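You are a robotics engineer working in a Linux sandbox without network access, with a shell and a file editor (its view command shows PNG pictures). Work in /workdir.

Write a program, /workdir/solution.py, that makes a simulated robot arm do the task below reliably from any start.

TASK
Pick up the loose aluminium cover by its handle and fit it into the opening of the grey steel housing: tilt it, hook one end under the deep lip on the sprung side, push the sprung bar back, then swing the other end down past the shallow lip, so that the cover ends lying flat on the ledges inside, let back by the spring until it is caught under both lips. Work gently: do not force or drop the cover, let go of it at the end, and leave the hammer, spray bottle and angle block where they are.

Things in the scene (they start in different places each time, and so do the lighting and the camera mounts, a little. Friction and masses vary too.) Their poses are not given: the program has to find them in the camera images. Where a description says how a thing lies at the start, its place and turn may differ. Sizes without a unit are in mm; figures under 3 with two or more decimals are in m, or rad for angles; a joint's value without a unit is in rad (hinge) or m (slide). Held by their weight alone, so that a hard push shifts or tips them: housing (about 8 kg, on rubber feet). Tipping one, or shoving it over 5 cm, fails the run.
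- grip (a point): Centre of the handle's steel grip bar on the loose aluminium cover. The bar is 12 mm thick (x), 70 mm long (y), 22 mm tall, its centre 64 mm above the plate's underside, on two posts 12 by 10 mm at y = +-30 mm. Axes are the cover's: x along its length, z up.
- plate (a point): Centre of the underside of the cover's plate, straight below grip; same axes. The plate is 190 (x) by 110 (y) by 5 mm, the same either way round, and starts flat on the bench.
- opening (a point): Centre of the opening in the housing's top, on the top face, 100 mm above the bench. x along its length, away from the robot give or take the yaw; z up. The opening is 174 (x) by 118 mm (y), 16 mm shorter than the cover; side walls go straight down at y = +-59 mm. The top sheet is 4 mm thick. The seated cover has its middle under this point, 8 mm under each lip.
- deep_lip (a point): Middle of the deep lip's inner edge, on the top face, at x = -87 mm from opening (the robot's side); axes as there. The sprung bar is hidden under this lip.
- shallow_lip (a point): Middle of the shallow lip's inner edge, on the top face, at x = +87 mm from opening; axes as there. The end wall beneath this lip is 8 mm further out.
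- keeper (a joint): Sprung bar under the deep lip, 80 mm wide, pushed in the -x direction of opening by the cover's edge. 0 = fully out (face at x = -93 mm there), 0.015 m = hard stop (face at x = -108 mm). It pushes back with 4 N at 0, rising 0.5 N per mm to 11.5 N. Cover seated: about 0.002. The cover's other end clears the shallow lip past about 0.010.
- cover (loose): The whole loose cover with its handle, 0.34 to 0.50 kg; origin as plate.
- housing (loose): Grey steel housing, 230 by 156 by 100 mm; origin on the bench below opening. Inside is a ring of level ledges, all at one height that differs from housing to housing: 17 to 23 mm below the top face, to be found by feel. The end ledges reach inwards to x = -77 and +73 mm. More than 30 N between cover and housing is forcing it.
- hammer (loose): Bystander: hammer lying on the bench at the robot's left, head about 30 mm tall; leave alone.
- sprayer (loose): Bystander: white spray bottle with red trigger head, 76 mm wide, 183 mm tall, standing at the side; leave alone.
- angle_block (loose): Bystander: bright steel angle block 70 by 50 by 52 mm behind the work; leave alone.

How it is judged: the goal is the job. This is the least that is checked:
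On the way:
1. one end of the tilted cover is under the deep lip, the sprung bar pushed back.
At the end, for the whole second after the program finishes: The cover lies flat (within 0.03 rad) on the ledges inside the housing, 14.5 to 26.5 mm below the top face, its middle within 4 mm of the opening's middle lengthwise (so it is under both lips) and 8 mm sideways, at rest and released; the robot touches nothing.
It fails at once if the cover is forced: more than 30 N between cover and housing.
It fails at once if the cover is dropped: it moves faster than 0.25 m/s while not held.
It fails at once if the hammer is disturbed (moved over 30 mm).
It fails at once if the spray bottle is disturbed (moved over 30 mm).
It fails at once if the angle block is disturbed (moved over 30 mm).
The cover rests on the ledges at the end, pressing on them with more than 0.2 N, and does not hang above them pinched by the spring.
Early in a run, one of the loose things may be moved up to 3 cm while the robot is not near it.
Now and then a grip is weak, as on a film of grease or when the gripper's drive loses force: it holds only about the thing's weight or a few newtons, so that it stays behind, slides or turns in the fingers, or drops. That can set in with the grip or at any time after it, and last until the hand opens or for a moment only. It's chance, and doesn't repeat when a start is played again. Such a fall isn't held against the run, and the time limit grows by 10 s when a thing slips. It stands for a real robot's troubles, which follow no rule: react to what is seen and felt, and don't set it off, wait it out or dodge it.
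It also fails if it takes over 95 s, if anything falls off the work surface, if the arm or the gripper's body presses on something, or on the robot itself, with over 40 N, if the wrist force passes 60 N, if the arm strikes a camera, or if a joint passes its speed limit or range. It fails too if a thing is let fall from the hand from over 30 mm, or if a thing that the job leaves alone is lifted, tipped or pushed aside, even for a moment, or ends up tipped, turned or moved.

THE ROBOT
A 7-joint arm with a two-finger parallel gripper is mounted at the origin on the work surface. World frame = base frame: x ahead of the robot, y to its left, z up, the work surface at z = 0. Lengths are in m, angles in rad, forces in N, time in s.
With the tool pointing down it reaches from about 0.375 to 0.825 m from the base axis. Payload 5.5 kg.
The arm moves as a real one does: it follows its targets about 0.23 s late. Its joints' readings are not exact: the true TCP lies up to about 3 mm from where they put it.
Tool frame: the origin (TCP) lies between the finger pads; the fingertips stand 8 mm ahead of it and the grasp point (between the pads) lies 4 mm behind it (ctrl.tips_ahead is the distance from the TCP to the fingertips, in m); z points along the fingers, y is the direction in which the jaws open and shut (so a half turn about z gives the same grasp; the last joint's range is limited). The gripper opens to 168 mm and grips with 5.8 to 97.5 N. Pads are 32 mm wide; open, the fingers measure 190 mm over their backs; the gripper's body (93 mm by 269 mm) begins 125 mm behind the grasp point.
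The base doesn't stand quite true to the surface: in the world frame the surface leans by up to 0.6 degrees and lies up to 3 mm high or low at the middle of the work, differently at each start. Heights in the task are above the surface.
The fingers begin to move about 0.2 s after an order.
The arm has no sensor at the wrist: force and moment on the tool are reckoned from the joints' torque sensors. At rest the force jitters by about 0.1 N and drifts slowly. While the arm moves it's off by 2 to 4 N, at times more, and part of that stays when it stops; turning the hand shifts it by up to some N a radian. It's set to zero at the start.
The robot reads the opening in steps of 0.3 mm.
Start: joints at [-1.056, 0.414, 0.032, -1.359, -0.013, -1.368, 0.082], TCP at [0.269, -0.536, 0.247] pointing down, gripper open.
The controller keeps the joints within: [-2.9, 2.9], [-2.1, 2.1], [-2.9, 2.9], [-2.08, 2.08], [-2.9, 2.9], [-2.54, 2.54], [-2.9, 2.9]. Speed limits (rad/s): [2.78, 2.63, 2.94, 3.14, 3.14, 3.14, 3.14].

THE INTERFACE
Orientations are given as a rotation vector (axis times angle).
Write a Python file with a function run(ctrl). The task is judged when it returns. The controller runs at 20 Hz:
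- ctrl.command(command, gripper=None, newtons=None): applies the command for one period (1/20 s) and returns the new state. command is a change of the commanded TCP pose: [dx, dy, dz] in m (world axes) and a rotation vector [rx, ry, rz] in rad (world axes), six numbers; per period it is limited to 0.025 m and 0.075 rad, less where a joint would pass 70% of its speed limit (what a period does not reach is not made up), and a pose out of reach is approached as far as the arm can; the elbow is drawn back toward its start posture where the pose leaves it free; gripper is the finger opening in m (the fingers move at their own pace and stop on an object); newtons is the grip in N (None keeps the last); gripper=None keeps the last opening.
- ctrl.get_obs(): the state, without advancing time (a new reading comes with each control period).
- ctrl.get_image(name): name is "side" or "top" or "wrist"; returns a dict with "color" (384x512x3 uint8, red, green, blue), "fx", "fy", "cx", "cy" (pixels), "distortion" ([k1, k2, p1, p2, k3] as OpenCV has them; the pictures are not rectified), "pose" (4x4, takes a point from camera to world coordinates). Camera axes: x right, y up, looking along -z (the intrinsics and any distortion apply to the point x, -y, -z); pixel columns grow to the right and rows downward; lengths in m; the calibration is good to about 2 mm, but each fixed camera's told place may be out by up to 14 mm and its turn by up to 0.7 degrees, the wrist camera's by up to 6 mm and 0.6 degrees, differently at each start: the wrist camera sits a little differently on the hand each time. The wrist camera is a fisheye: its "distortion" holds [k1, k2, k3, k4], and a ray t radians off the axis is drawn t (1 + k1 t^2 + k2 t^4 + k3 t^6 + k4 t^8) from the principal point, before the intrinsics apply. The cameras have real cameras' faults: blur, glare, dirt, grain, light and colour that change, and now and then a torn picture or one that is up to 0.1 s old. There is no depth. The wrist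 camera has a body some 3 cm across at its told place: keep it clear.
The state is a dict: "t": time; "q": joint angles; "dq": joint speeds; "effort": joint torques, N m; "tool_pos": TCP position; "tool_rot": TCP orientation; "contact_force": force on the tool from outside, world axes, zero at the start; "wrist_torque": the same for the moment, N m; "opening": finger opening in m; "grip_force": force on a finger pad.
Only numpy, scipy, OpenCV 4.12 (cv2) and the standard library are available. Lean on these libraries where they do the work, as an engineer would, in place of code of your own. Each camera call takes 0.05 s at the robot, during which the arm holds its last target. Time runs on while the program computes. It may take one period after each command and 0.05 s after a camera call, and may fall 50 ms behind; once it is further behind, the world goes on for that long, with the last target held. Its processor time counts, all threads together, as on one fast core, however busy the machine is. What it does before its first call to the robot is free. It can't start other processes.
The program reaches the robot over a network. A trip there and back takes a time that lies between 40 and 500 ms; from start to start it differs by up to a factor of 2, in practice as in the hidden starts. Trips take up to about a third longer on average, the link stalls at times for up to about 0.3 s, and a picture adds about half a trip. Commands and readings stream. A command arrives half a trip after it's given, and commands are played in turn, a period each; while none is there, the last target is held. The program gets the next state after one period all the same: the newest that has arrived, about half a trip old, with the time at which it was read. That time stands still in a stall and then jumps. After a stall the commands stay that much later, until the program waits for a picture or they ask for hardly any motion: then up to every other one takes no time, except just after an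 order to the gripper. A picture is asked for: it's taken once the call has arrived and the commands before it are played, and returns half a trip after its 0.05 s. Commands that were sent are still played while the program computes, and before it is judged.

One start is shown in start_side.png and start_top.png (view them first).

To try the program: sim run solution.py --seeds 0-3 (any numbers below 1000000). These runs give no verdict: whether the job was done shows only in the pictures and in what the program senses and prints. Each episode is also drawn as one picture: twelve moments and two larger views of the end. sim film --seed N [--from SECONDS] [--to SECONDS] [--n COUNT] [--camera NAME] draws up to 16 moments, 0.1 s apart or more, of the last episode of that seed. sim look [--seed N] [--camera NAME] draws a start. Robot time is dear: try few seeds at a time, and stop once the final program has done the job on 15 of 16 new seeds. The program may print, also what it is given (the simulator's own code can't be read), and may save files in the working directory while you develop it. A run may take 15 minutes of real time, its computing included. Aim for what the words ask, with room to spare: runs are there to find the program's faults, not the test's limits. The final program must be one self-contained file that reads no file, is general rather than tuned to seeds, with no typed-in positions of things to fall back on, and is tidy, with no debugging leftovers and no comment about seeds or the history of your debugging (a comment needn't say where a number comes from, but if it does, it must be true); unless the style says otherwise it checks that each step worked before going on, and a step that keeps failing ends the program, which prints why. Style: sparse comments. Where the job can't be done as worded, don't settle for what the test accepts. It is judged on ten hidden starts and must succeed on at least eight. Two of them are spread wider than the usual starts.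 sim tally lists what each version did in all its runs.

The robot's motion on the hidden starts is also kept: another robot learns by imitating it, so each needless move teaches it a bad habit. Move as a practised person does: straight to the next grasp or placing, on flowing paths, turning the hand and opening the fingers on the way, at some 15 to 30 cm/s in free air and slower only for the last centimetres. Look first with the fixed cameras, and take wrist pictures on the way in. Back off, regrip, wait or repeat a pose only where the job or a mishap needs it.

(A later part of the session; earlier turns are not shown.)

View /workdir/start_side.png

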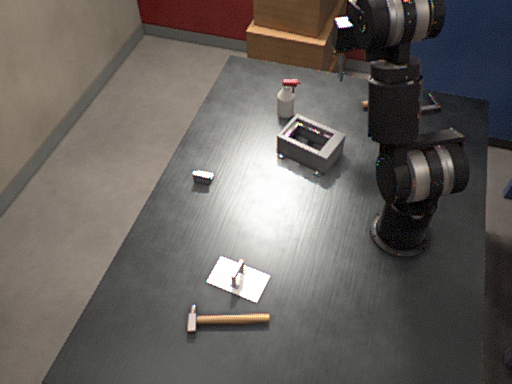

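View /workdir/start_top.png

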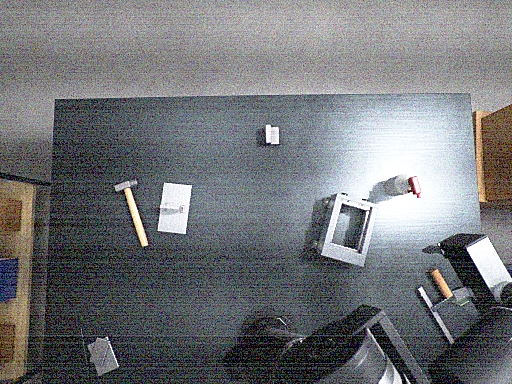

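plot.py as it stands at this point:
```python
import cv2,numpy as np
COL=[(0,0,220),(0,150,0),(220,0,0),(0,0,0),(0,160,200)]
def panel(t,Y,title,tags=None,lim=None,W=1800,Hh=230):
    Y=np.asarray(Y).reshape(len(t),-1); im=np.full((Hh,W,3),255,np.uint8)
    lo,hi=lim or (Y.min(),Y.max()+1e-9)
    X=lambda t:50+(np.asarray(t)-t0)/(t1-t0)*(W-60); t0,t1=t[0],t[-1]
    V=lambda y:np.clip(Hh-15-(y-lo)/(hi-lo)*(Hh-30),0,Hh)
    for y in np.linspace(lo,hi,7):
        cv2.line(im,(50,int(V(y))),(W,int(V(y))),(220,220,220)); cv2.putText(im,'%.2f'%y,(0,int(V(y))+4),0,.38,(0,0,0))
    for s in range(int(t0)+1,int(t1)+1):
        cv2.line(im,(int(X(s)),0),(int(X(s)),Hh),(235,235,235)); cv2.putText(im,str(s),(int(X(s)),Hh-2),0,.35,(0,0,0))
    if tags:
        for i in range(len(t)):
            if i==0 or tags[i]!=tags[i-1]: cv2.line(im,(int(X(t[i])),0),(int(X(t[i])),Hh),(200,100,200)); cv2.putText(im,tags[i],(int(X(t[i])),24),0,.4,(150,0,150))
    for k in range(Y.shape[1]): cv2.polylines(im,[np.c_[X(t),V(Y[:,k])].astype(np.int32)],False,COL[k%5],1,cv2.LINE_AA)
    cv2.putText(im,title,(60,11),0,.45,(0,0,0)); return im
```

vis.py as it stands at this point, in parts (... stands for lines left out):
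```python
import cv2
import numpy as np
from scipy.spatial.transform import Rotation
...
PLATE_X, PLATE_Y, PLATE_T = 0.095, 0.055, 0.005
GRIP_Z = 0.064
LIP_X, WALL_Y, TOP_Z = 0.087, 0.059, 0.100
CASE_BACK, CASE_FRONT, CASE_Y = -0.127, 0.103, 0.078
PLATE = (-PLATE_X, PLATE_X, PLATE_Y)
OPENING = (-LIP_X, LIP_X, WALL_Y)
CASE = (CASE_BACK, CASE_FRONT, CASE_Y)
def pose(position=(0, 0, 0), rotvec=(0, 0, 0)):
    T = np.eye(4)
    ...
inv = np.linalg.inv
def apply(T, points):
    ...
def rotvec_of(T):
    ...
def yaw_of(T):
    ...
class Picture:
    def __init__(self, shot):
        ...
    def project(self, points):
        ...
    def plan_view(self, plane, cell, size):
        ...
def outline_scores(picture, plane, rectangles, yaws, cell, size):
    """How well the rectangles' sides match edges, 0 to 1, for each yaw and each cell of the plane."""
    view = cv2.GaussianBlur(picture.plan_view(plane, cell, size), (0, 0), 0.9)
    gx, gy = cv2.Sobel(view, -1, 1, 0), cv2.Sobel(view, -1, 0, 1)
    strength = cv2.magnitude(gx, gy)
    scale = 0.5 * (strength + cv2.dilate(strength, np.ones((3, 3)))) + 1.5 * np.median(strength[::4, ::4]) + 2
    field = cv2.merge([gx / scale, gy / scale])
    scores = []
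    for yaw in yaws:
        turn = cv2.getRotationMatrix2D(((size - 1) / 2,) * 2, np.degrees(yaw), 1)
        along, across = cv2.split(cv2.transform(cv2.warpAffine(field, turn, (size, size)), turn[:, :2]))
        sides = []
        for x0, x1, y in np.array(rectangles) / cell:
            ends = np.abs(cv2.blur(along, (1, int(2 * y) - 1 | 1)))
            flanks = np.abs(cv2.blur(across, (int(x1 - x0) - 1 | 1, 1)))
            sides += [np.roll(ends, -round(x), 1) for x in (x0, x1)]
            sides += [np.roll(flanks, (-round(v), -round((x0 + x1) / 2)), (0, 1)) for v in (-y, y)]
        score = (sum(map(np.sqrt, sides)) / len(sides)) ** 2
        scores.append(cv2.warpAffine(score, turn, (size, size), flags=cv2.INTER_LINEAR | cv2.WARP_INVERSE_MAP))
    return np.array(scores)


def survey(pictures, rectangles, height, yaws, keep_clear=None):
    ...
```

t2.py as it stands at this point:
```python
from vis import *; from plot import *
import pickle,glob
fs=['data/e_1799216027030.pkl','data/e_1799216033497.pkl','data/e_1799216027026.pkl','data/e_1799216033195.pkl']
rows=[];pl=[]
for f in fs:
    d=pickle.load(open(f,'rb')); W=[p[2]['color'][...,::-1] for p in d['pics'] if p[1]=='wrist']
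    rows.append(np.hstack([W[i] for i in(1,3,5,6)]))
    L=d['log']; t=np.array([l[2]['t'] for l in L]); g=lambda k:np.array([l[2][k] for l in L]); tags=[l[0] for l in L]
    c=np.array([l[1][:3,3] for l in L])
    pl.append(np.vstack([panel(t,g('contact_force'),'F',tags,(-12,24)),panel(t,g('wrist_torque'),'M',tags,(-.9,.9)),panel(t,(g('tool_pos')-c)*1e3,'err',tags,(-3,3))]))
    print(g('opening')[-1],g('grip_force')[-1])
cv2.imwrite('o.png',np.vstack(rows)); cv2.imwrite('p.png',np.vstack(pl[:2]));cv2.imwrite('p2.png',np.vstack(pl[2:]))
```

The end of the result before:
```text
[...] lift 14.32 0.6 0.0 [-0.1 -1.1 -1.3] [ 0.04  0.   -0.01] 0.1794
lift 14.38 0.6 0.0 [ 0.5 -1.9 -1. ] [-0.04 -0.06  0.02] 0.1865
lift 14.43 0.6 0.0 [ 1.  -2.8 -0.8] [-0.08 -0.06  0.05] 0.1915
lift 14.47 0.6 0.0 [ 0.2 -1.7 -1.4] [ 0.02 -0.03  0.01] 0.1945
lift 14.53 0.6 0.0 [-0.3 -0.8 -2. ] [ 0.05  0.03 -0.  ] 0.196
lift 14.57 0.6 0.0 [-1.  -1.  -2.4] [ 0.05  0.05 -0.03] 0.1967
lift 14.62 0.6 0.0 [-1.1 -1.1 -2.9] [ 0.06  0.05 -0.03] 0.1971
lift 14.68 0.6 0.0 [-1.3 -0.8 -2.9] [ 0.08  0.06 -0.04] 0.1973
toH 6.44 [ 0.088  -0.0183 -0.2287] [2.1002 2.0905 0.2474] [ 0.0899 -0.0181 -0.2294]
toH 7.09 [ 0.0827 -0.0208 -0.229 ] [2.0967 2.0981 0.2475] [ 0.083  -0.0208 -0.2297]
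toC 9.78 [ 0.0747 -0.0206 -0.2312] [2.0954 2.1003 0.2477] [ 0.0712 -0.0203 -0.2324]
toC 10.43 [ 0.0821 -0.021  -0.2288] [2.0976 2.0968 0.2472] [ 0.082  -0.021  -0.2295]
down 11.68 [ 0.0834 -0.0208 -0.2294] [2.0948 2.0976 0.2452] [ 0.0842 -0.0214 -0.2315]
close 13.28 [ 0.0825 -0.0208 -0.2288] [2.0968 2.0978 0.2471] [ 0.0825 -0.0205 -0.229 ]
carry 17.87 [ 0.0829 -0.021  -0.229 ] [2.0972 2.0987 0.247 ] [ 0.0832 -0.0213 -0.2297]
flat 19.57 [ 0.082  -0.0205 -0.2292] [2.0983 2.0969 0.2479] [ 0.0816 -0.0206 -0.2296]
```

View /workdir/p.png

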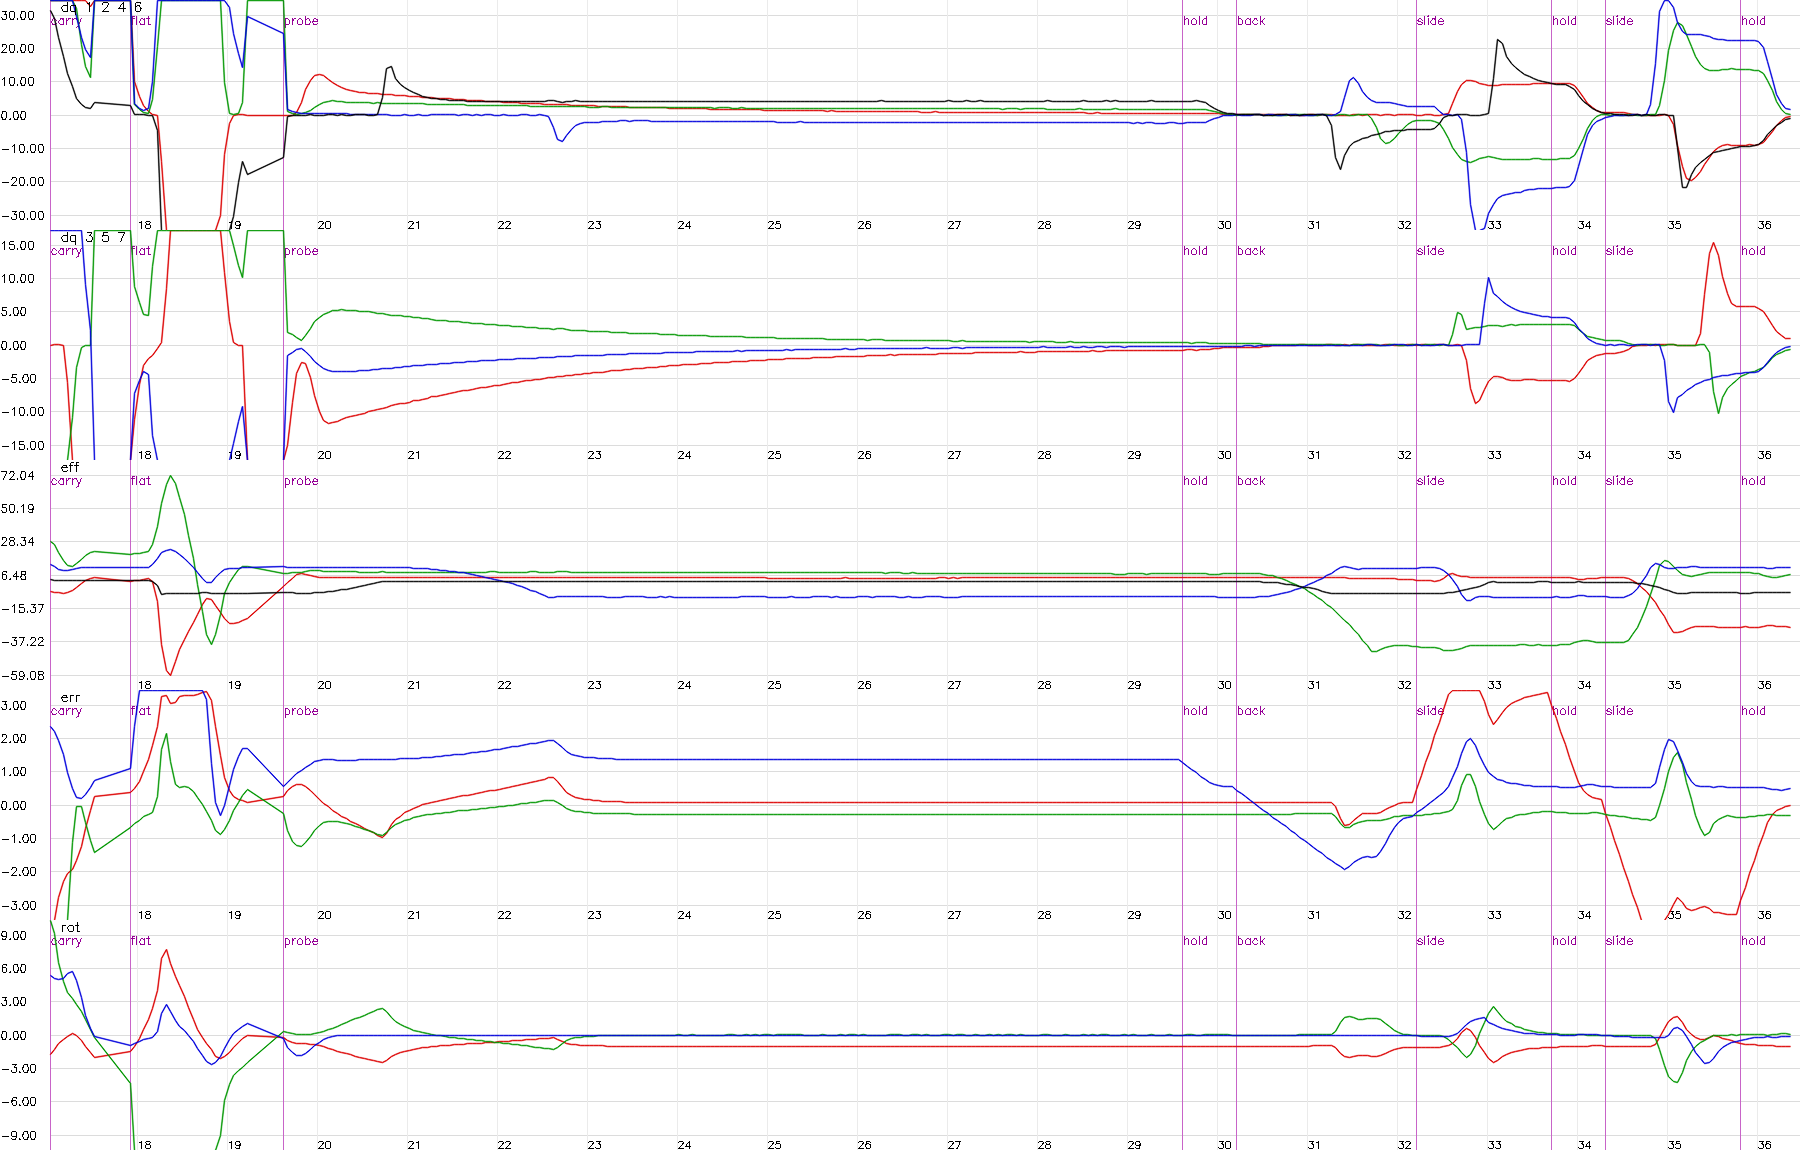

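```bash
cd /workdir; cat > vis.py <<'E'
"""Hook the aluminium cover under the housing's sprung lip and seat it on the ledges.

Poses are 4x4 matrices. The housing's frame is that of its opening, the cover's that of its plate.
"""
from itertools import product

import cv2
import numpy as np
from scipy.interpolate import BPoly
from scipy.optimize import least_squares
from scipy.spatial.transform import Rotation

cv2.setNumThreads(1)
inv = np.linalg.inv
norm = np.linalg.norm

PLATE_X, PLATE_Y, PLATE_T = 0.095, 0.055, 0.005
BAR_X, BAR_Y, BAR_TOP = 0.006, 0.035, 0.075
LIP_X, WALL_Y, TOP_Z = 0.087, 0.059, 0.100

# Rectangles as (least x, greatest x, half width).
PLATE = (-PLATE_X, PLATE_X, PLATE_Y)
BAR = (-BAR_X, BAR_X, BAR_Y)
OPENING = (-LIP_X, LIP_X, WALL_Y)
CASE = (-0.127, 0.103, 0.078)


# ---------------------------------------------------------------- geometry

def pose(position=(0, 0, 0), rotvec=(0, 0, 0)):
    T = np.eye(4)
    T[:3, :3] = Rotation.from_rotvec(rotvec).as_matrix()
    T[:3, 3] = position
    return T


def up(z):
    return pose((0, 0, z))


def apply(T, points):
    return np.asarray(points) @ T[:3, :3].T + T[:3, 3]


def rotvec_of(T):
    return Rotation.from_matrix(T[:3, :3]).as_rotvec()


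def yaw_of(T):
    return np.arctan2(T[1, 0], T[0, 0])


def wrap(angle):
    return (angle + np.pi) % (2 * np.pi) - np.pi


def corners(rectangle, z):
    x0, x1, y = rectangle
    return np.array([[x0, y, z], [x0, -y, z], [x1, -y, z], [x1, y, z]])


class Outline:
    """Points along the sides of level rectangles; each has sides -x, -y, +x, +y in that order."""

    def __init__(self, *faces):
        points, tangents, sides = [], [], []
        for ring in (corners(*face) for face in faces):
            for a, b in zip(ring, np.roll(ring, -1, axis=0)):
                count = int(norm(b - a) / 0.004)
                points.append(np.linspace(a, b, count + 2)[1:-1])
                tangents.append(np.tile((b - a) / norm(b - a), (count, 1)))
                sides.append(np.full(count, len(sides)))
        self.points, self.tangents, self.side = map(np.concatenate, (points, tangents, sides))


COVER_EDGES = Outline((PLATE, PLATE_T), (BAR, BAR_TOP))
PLATE_EDGES = Outline((PLATE, PLATE_T))
HOUSING_EDGES = Outline((CASE, 0), (OPENING, 0))


# ---------------------------------------------------------------- vision

def edge_field(grey):
    """Gradient scaled to nearly unit length on clear edges, whatever their contrast."""
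    smooth = cv2.GaussianBlur(grey, (0, 0), 0.9)
    gx, gy = cv2.Sobel(smooth, -1, 1, 0), cv2.Sobel(smooth, -1, 0, 1)
    strength = cv2.magnitude(gx, gy)
    scale = 0.5 * (strength + cv2.dilate(strength, np.ones((3, 3)))) + 1.5 * np.median(strength[::4, ::4]) + 2
    return cv2.merge([gx / scale, gy / scale])


def sample(image, pixels):
    return cv2.remap(image, pixels.astype(np.float32), None, cv2.INTER_LINEAR)


class Picture:
    def __init__(self, shot):
        self.grey = cv2.cvtColor(shot["color"].astype(np.float32), cv2.COLOR_RGB2GRAY)
        self.K = np.array([[shot["fx"], 0, shot["cx"]], [0, shot["fy"], shot["cy"]], [0, 0, 1.0]])
        self.D = np.array(shot["distortion"], float)
        self.lens = cv2.fisheye if len(self.D) == 4 else cv2
        self.pose = np.array(shot["pose"]) @ np.diag([1.0, -1, -1, 1])
        self.usable = np.pad(np.ones_like(self.grey[3:-3, 3:-3]), 3)

    def project(self, points):
        local = apply(inv(self.pose), points).reshape(-1, 1, 3)
        pixels = self.lens.projectPoints(local, np.zeros(3), np.zeros(3), self.K, self.D)[0]
        return pixels.reshape(*np.shape(points)[:-1], 2)

    def hide(self, points, margin):
        """Ignore what lies behind the convex hull of the points, plus a margin in pixels."""
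        hull = cv2.convexHull(self.project(points).round().astype(np.int32))
        cv2.fillConvexPoly(self.usable, hull, 0)
        cv2.polylines(self.usable, [hull], True, 0, 2 * margin)

    def plan_edges(self, plane, cell, size):
        """Edge field of the picture as it falls on the xy plane of a frame, centred on that frame."""
        half = cell * (size - 1) / 2
        grid = np.array([[cell, 0, -half], [0, cell, -half], [0, 0, 0], [0, 0, 1]])
        rays = (inv(self.pose) @ plane @ grid)[:3]
        maps = self.lens.initUndistortRectifyMap(self.K, self.D, inv(rays), np.eye(3), (size, size), cv2.CV_32FC1)
        view = cv2.remap(self.grey, *maps, cv2.INTER_LINEAR, borderMode=cv2.BORDER_REFLECT)
        return edge_field(view) * cv2.remap(self.usable, *maps, cv2.INTER_NEAREST)[..., None]

    def trace(self, outline, T):
        """Pixels of an outline at pose T, and the unit normals there."""
        pixels = self.project(apply(T, outline.points))
        step = self.project(apply(T, outline.points + 0.001 * outline.tangents)) - pixels
        return pixels, step[:, ::-1] * (1, -1) / norm(step, axis=1, keepdims=True)


def outline_scores(picture, plane, rectangles, yaws, cell, size):
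    """How well the rectangles' sides match edges, 0 to 1, for each yaw and each cell of the plane."""
    field = picture.plan_edges(plane, cell, size)
    scores = []
    for yaw in yaws:
        turn = cv2.getRotationMatrix2D(((size - 1) / 2,) * 2, np.degrees(yaw), 1)
        along, across = cv2.split(cv2.transform(cv2.warpAffine(field, turn, (size, size)), turn[:, :2]))
        sides = []
        for x0, x1, y in np.array(rectangles) / cell:
            ends = np.abs(cv2.blur(along, (1, (int(2 * y) - 1) | 1)))
            flanks = np.abs(cv2.blur(across, ((int(x1 - x0) - 1) | 1, 1)))
            sides += [np.roll(ends, -round(x), 1) for x in (x0, x1)]
            sides += [np.roll(flanks, (-round(v), -round((x0 + x1) / 2)), (0, 1)) for v in (-y, y)]
        score = (sum(map(np.sqrt, sides)) / len(sides)) ** 2
        scores.append(cv2.warpAffine(score, turn, (size, size), flags=cv2.INTER_LINEAR | cv2.WARP_INVERSE_MAP))
    return np.array(scores)


def survey(pictures, rectangles, height, yaws, keep_clear=None):
    """Rough pose and score of a level outline within reach, where the fixed cameras agree on it."""
    cell, size, slack = 0.0045, 270, 5
    plane = pose((0.6, 0, height))
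    axis = cell * (np.arange(size) - (size - 1) / 2)
    cells = apply(plane, np.dstack([*np.meshgrid(axis, axis), np.zeros((size, size))]))
    radius = np.hypot(cells[..., 0], cells[..., 1])
    allowed = (radius > 0.33) & (radius < 0.87) & (cells[..., 0] > 0.2)
    if keep_clear is not None:
        allowed &= np.any(np.abs(apply(inv(keep_clear), cells)[..., :2]) > (0.15, 0.125), axis=2)
    maps = [outline_scores(p, plane, rectangles, yaws, cell, size) for p in pictures]
    kernel = np.ones((2 * slack + 1,) * 2, np.uint8)
    joint = np.array([sum(cv2.dilate(m[k], kernel) for m in maps) * allowed for k in range(len(yaws))])
    k, row, col = np.unravel_index(joint.argmax(), joint.shape)
    near = np.s_[max(row - slack, 0):row + slack + 1, max(col - slack, 0):col + slack + 1]
    peaks = np.array([m[k][near].max() for m in maps])
    places = [cells[near].reshape(-1, 3)[m[k][near].argmax()] for m in maps]
    return pose(np.average(places, axis=0, weights=peaks ** 2 + 1e-9), (0, 0, yaws[k])), peaks.mean()


def search(picture, guess, rectangles, reach, yaws, cell=0.0015):
    """Best match of an outline, and its score, sliding and turning it in the plane of a guess."""
    border, span = int(0.16 / cell), int(reach / cell)
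    scores = outline_scores(picture, guess, rectangles, yaws, cell, 2 * (border + span) + 1)
    scores = scores[:, border:-border, border:-border]
    k, row, col = np.unravel_index(scores.argmax(), scores.shape)
    return guess @ pose((cell * (col - span), cell * (row - span), 0), (0, 0, yaws[k])), scores.max()


def nearest_edges(gradient, pixels, normals, reach):
    """Offset along each normal to a near and strong edge, and that edge's strength."""
    step = 0.25
    offsets = np.arange(-reach - step, reach + 1.5 * step, step)
    rays = pixels[:, None] + offsets[:, None] * normals[:, None]
    tangents = normals[:, None, ::-1] * (1, -1)
    mean = np.mean([sample(gradient, rays + s * tangents) for s in (-1.5, -0.5, 0.5, 1.5)], axis=0)
    profile = np.abs(cv2.GaussianBlur((mean * normals[:, None]).sum(axis=2), (9, 1), 2,
                                      borderType=cv2.BORDER_REPLICATE))
    inner = profile[:, 1:-1]
    peaks = inner * ((inner > profile[:, :-2]) & (inner >= profile[:, 2:]))
    best = (np.sqrt(peaks) * np.exp(-0.5 * (offsets[1:-1] / reach) ** 2)).argmax(axis=1)
    return offsets[1:-1][best], peaks[np.arange(len(best)), best]


def refine(picture, outline, guess, spread, shown=True):
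    """Fit a pose to the edges; `spread` is the guess's uncertainty in its own axes.

    Also returns, side by side, how many points lie on an edge and how many are in view.
    """
    smooth = cv2.GaussianBlur(picture.grey, (0, 0), 0.6)
    gradient = cv2.merge([cv2.Sobel(smooth, -1, 1, 0), cv2.Sobel(smooth, -1, 0, 1)]) / 8
    floor = 1.5 * np.median(np.abs(gradient[::4, ::4])) + 0.3
    change = np.zeros(6)

    def moved(v):
        return guess @ pose(v[:3], v[3:])

    def misses(v):
        return ((picture.project(apply(moved(v), outline.points)) - pixels) * normals).sum(axis=1) - offsets

    def residuals(v):
        return np.r_[weights * np.arctan(misses(v) / (0.4 * reach)) * reach, v / spread]

    for reach in (4, 2.5, 1.5):
        pixels, normals = picture.trace(outline, moved(change))
        visible = (sample(picture.usable, pixels[None])[0] > 0.99) & shown
        offsets, strength = nearest_edges(gradient, pixels, normals, reach)
        weights = visible * strength / (strength + 2 * floor)
        change = least_squares(residuals, change, x_scale=spread, max_nfev=8, ftol=1e-3).x
    on_edge = visible & (np.abs(misses(change)) < 0.7) & (strength > floor)
    return moved(change), np.bincount(outline.side, on_edge), np.bincount(outline.side, visible)


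def hide_hand(picture, tool, opening):
    for side in (-1, 1):
        finger = [(x * half_x, side * (opening / 2 + y * thick), z)
                  for z, half_x, thick in ((0.008, 0.016, 0.009), (-0.06, 0.018, 0.023), (-0.125, 0.018, 0.023))
                  for x in (-1, 1) for y in (0, 1)]
        picture.hide(apply(tool, finger), 7)
    for y in np.arange(-0.135, 0.13, 0.045):
        picture.hide(apply(tool, list(product((-0.06, 0.024), (y, y + 0.045), (-0.115, -0.15)))), 7)
E
cat > t4.py <<'E'
from vis import *
import pickle,time,glob
np.set_printoptions(precision=1,suppress=True,linewidth=200)
fs=['data/e_1799216027030.pkl','data/e_1799216033497.pkl','data/e_1799216027026.pkl','data/e_1799216033195.pkl']
v6=lambda T:np.r_[T[:3,3],rotvec_of(T)]*1e3
for f in sorted(glob.glob('data/g_*'))[::3]:
    g=pickle.load(open(f,'rb')); M=inv(pose(g['obs']['tool_pos'],g['obs']['tool_rot']))@Picture(g['wrist'][0]).pose; print(v6(M))
def draw(shot,p,items,s=2):
    im=cv2.resize(cv2.convertScaleAbs(shot['color'][...,::-1],alpha=1.35),None,fx=s,fy=s,interpolation=cv2.INTER_CUBIC)
    im[cv2.resize(p.usable,None,fx=s,fy=s)<.5,0]=160
    for o,T in items:
        for u in p.project(apply(T,o.points)): cv2.circle(im,tuple((((u+.5)*s-.5)*16).astype(int)),10,(0,0,255),-1,cv2.LINE_AA,4)
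    return im[80*s:320*s,140*s:460*s]
rows=[]
for f in fs:
    d=pickle.load(open(f,'rb')); W=[p for p in d['pics'] if p[1]=='wrist']; print(f); row=[]
    for i,(tag,_,shot,o,cmd) in enumerate(W):
        p=Picture(shot); tool=p.pose@inv(M); hide_hand(p,tool,o['opening']); t=time.process_time(); items=[]
        if tag in('toC','down','close'):
            C,s=search(p,d['C']@up(.005),[PLATE],.05,np.radians(np.arange(-10,11,2)))
            C,a,b=refine(p,COVER_EDGES,C@up(-.005),[.01,.01,.004,.007,.007,.05]); print(tag,'C',v6(inv(d['C'])@C),round(s,2),a,b); items.append((COVER_EDGES,C))
        G=up(.059)@pose(rotvec=(0,0,-np.pi/2))@pose(rotvec=(np.pi,0,0))
        if tag in('close','carry','flat') and o['opening']>.005:
            C0=tool@inv(G); C,s=search(p,C0@up(.005),[PLATE],.015,[0])
            C,a,b=refine(p,PLATE_EDGES,C@up(-.005),[.005,.005,.008,.02,.005,.006]); print(tag,'G',v6(inv(C0)@C),round(s,2),a,b); items=[(COVER_EDGES,C)]
            p.hide(apply(C,PLATE_EDGES.points),4)
        if tag in('toH','carry','flat'):
            H,s=search(p,d['H'],[CASE,OPENING],.06,np.radians(np.arange(-10,11,2)))
            H,a,b=refine(p,HOUSING_EDGES,H,[.01,.01,.004,.007,.007,.05]); print(tag,'H',v6(inv(d['H'])@H),round(s,2),a,b,round(time.process_time()-t,3)); items.append((HOUSING_EDGES,H))
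        if i in(1,3,6): row.append(draw(shot,p,items))
    rows.append(np.hstack(row))
cv2.imwrite('o.png',np.vstack(rows))
E
python3 t4.py
```

View /workdir/o.png

```text
[  82.5  -20.8 -228.7 -183.8 -184.1 1563.4]
[  82.5  -20.8 -228.7 -183.8 -184.1 1563.4]
[  82.5  -20.8 -228.7 -183.8 -184.1 1563.4]
[  82.5  -20.8 -228.7 -183.8 -184.1 1563.4]
data/e_1799216027030.pkl
toH H [-0.7  0.8  1.6  6.7  0.1 -3.3] 0.38 [15. 51. 39.  0.  0.  0. 21. 16.] [26. 57. 39. 21. 16. 43. 29. 16.] 0.067
toH H [-0.6  1.5  1.8 10.7  3.2 -3.6] 0.42 [17. 57. 39.  5.  0. 31. 15. 15.] [31. 57. 39. 18. 20. 43. 29. 15.] 0.061
toC C [-0.9 -1.7  4.3  4.2  4.1  4. ] 0.5 [14. 47. 27. 10.  3.  2.  2.  3.] [14. 47. 27. 18. 17.  3.  3.  3.]
toC C [-0.8 -1.6  3.8  1.5  2.9  2.7] 0.53 [16. 47. 27. 11.  0.  2. 17.  3.] [16. 47. 27. 16. 17.  3. 17.  3.]
down C [-1.7 -1.7  3.2 -1.8 -3.8  3.1] 0.48 [18. 47. 27.  0.  0.  3. 12.  0.] [18. 47. 27.  0. 14.  3. 14.  0.]
close C [-0.8 -1.   3.3 13.2 -9.5  2.9] 0.54 [25. 47. 27.  0.  2.  3.  2.  0.] [27. 47. 27.  0.  2.  3.  2.  0.]
close G [-1.  -0.8  2.7 15.3 -0.2  3.6] 0.54 [24. 47. 27.  0.] [27. 47. 27.  0.]
carry G [-0.8 -0.9  2.7 12.5 -0.4  3.7] 0.54 [27. 45. 27.  0.] [27. 47. 27.  0.]
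carry H [-0.8  1.6 -0.1  0.5 -0.6 -3.5] 0.16 [30. 51.  5.  0.  0. 30.  0.  0.] [34. 57.  5.  0.  1. 30.  0.  0.] 0.076
flat G [-0.6 -1.2  3.1  1.9 -0.   3. ] 0.36 [15. 47. 21.  0.] [27. 47. 27.  0.]
flat H [ 41.9 -56.3   0.7  -0.   -0.5 -49.8] 0.14 [ 3. 10.  9.  0.  0.  0.  1.  1.] [17. 57. 39. 10. 13. 43. 29.  6.] 0.087
data/e_1799216033497.pkl
toH H [-0.4 -1.1  0.6 23.9  7.  -4.6] 0.47 [23. 57.  0. 21.  8. 35. 26. 17.] [27. 57. 39. 21. 17. 43. 29. 17.] 0.059
toH H [-0.8 -0.9 -2.6 18.5 15.4 -4.2] 0.48 [20. 57. 36. 19. 19. 12. 10. 16.] [30. 57. 39. 19. 19. 43. 29. 16.] 0.054
toC C [  0.2   0.1  -2.    0.2   9.3 -19.6] 0.79 [25. 47. 27. 30. 12.  2. 12.  0.] [25. 47. 27. 30. 17.  3. 16.  0.]
toC C [  0.2   0.3  -2.6   0.2   9.4 -19.8] 0.73 [23. 47. 27. 23. 14.  3. 10.  2.] [23. 47. 27. 26. 17.  3. 13.  2.]
down C [ -0.1   0.4  -2.2 -10.1   4.9 -20.6] 0.52 [17. 47. 27. 12. 11.  3. 13.  0.] [17. 47. 27. 16. 14.  3. 14.  0.]
close C [ 3.4 -4.7 -1.9  2.7 -3.9  2.5] 0.6 [27. 42. 27. 13.  0.  2.  2.  0.] [27. 47. 27. 13.  2.  3.  2.  0.]
close G [ 3.3 -4.1 -0.3  9.  -2.2  2.3] 0.55 [27. 43. 27. 13.] [27. 47. 27. 13.]
carry G [ 3.8  1.1 -0.5  7.6  2.4  0. ] 0.55 [26. 43. 27.  0.] [26. 47. 27.  0.]
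carry H [-0.8 -1.1 -2.  -2.  10.8 -4.8] 0.17 [25. 54.  6.  0. 29. 35.  1.  0.] [34. 57.  6.  0. 29. 43.  1.  0.] 0.082
flat G [ 4.   0.8 -0.8 -0.6  2.6 -1.4] 0.5 [25. 47. 27.  0.] [26. 47. 27.  0.]
flat H [-40.6  -1.   -0.8  -3.2  -3.1  -6.9] 0.15 [ 3. 48.  0.  0. 27. 33.  0.  0.] [35. 57.  5.  0. 29. 43.  0.  6.] 0.082
data/e_1799216027026.pkl
toH H [-2.6  1.4 -5.5  4.1  8.2 -0.6] 0.4 [26. 57. 30.  0.  0. 43.  0. 16.] [26. 57. 30.  0. 15. 43. 18. 16.] 0.06
toH H [-2.7  1.4 -5.1 11.3  3.1 -1.2] 0.42 [32. 57. 28.  0.  0. 43.  0. 15.] [32. 57. 28.  0. 19. 43. 19. 15.] 0.064
toC C [ 0.3  0.2 -2.9  5.  -1.8  0.9] 0.66 [24. 47. 24. 12. 16.  0. 17.  2.] [24. 47. 24. 15. 17.  3. 17.  3.]
toC C [ 0.3  0.1 -2.8  9.8 -2.1  1.1] 0.71 [26. 47. 27. 11. 14.  2. 14.  3.] [26. 47. 27. 14. 17.  3. 17.  3.]
down C [ 0.7  0.3 -2.9 -4.3 -0.7  0.6] 0.55 [18. 47. 27. 11.  8.  3. 11.  0.] [18. 47. 27. 14. 14.  3. 14.  0.]
close C [-2.6 -3.5 -2.8  3.2 -4.2 -2.8] 0.57 [27. 35. 27.  0.  0.  0.  2.  0.] [27. 47. 27. 12.  3.  3.  3.  0.]
close G [-2.3 -2.3 -3.1  5.8 -3.1 -2.3] 0.55 [27. 37. 27.  1.] [27. 47. 27. 12.]
carry G [-2.1  1.  -2.7  5.5  0.3 -4.9] 0.58 [27. 47. 27.  0.] [27. 47. 27.  0.]
carry H [-2.2  1.2 -5.7  2.8  0.2 -1.4] 0.2 [35. 54.  6.  0.  0. 42.  0.  0.] [35. 57.  6.  0.  2. 43.  1.  0.] 0.067
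flat G [-1.1 -4.1 -1.4  2.2  1.2 -1.3] 0.59 [27. 44. 18.  1.] [27. 47. 27. 13.]
flat H [ 20.2 -18.2  -1.1  -1.9  -0.3   0. ] 0.14 [ 1. 10.  5.  0.  1. 42.  1.  0.] [11. 57. 39.  5.  3. 43. 29.  0.] 0.073
data/e_1799216033195.pkl
toH H [ -0.2 -16.7  -2.8   9.   25.5  19.7] 0.39 [30.  1. 35. 11. 17. 43.  4. 10.] [32. 57. 39. 15. 21. 43. 26. 14.] 0.062
toH H [-0.1  1.9 -0.3  4.4 13.7 20.2] 0.39 [31. 54.  7.  0. 16. 38. 22. 15.] [31. 57. 34.  0. 19. 43. 22. 15.] 0.06
toC C [ -0.1  -0.9  -2.9   1.7 -17.4  12.4] 0.6 [22. 47. 22. 13. 10.  2. 16.  3.] [22. 47. 22. 15. 17.  3. 17.  3.]
toC C [ 0.2 -0.4 -4.1  1.4  3.7 14. ] 0.55 [20. 47. 19. 13. 11.  3.  9.  3.] [20. 47. 19. 15. 17.  3. 17.  3.]
down C [ -0.4  -0.6  -3.3  -2.5 -17.3  12.7] 0.48 [18. 47. 27.  5.  8.  3. 13.  0.] [18. 47. 27.  8. 14.  3. 14.  0.]
close C [  0.3  -0.5  -3.4  -0.9 -13.6  -0.6] 0.62 [27. 47. 27. 11.  2.  2.  1.  0.] [27. 47. 27. 11.  2.  3.  2.  0.]
close G [ 1.  -0.1 -3.8 10.8 -2.   0.6] 0.66 [27. 47. 27. 11.] [27. 47. 27. 11.]
carry H [-0.3  1.8  0.7 -6.2 15.6 22.3] 0.4 [34. 50.  3.  0. 26. 35. 29.  3.] [34. 57. 39.  0. 29. 43. 29. 11.] 0.064
flat H [-0.3  1.7  0.1  2.4  8.5 21. ] 0.46 [36. 50. 16.  0. 13. 32. 29.  1.] [36. 57. 34.  0. 29. 43. 29.  4.] 0.068
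```

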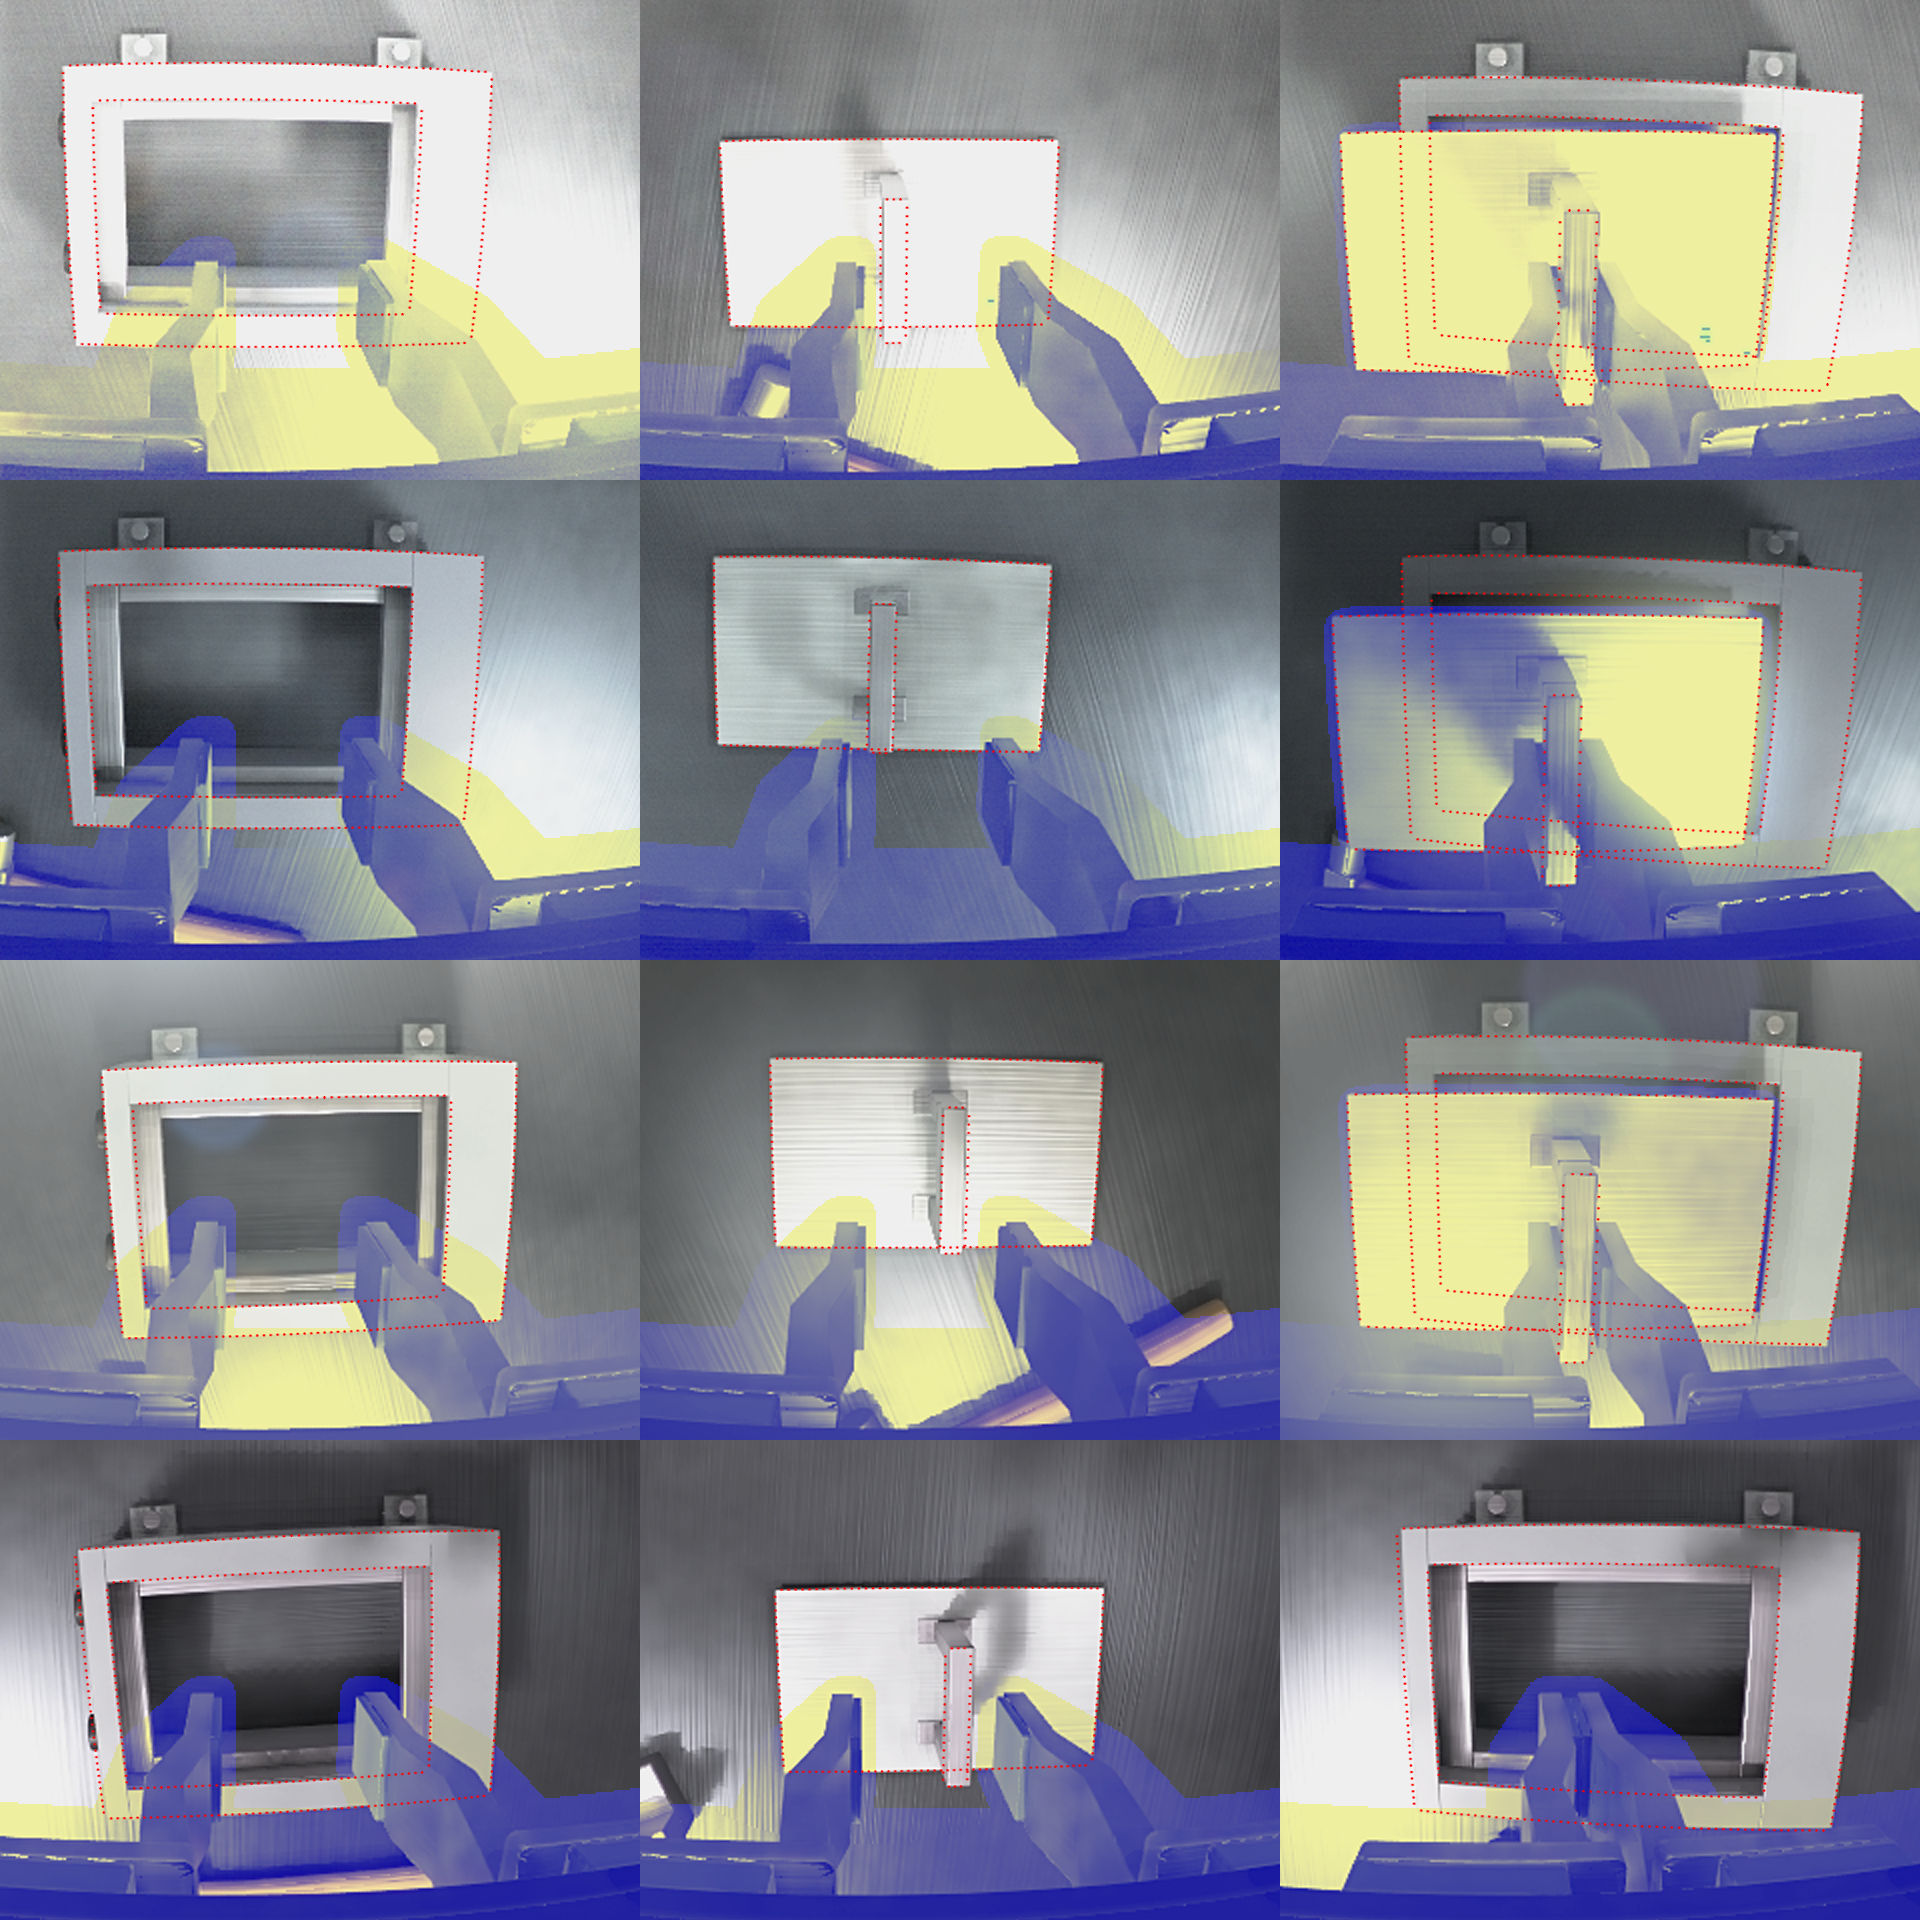

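```bash
cd /workdir; cat > t5.py <<'E'
exec(open('t4.py').read().split('rows=[]')[0])
from plot import *
out=[]
for f,i in((fs[0],1),(fs[1],1),(fs[2],1),(fs[3],1),(fs[3],7),(fs[3],6)):
    d=pickle.load(open(f,'rb')); W=[p for p in d['pics'] if p[1]=='wrist']
    tag,_,shot,o,cmd=W[i];p=Picture(shot); tool=p.pose@inv(M); hide_hand(p,tool,o['opening'])
    H,s=search(p,d['H'],[CASE,OPENING],.008,np.radians(np.arange(-10,11,2)))
    H,a,b=refine(p,HOUSING_EDGES,H,[.01,.01,.004,.003,.003,.05])
    X,Y=np.meshgrid(np.arange(-140,120,.3)/1e3,np.arange(-90,90,.3)/1e3)
    im=cv2.remap(cv2.convertScaleAbs(shot['color'][...,::-1],alpha=1.4),p.project(apply(H,np.dstack([X,Y,0*X]))).astype(np.float32),None,cv2.INTER_CUBIC)
    for x in(-127,-87,87,103):
        for y in range(0,600,60): cv2.line(im,(round((x+140)/.3),y),(round((x+140)/.3),y+12),(0,0,255))
    for y in(-78,-59,59,78):
        for x in range(0,860,60): cv2.line(im,(x,round((y+90)/.3)),(x+12,round((y+90)/.3)),(0,0,255))
    out.append(im)
cv2.imwrite('o.png',np.vstack([np.hstack(out[i:i+2]) for i in(0,2,4)]))
E
python3 t5.py
```

View /workdir/o.png

```text
[  82.5  -20.8 -228.7 -183.8 -184.1 1563.4]
[  82.5  -20.8 -228.7 -183.8 -184.1 1563.4]
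[  82.5  -20.8 -228.7 -183.8 -184.1 1563.4]
[  82.5  -20.8 -228.7 -183.8 -184.1 1563.4]
```

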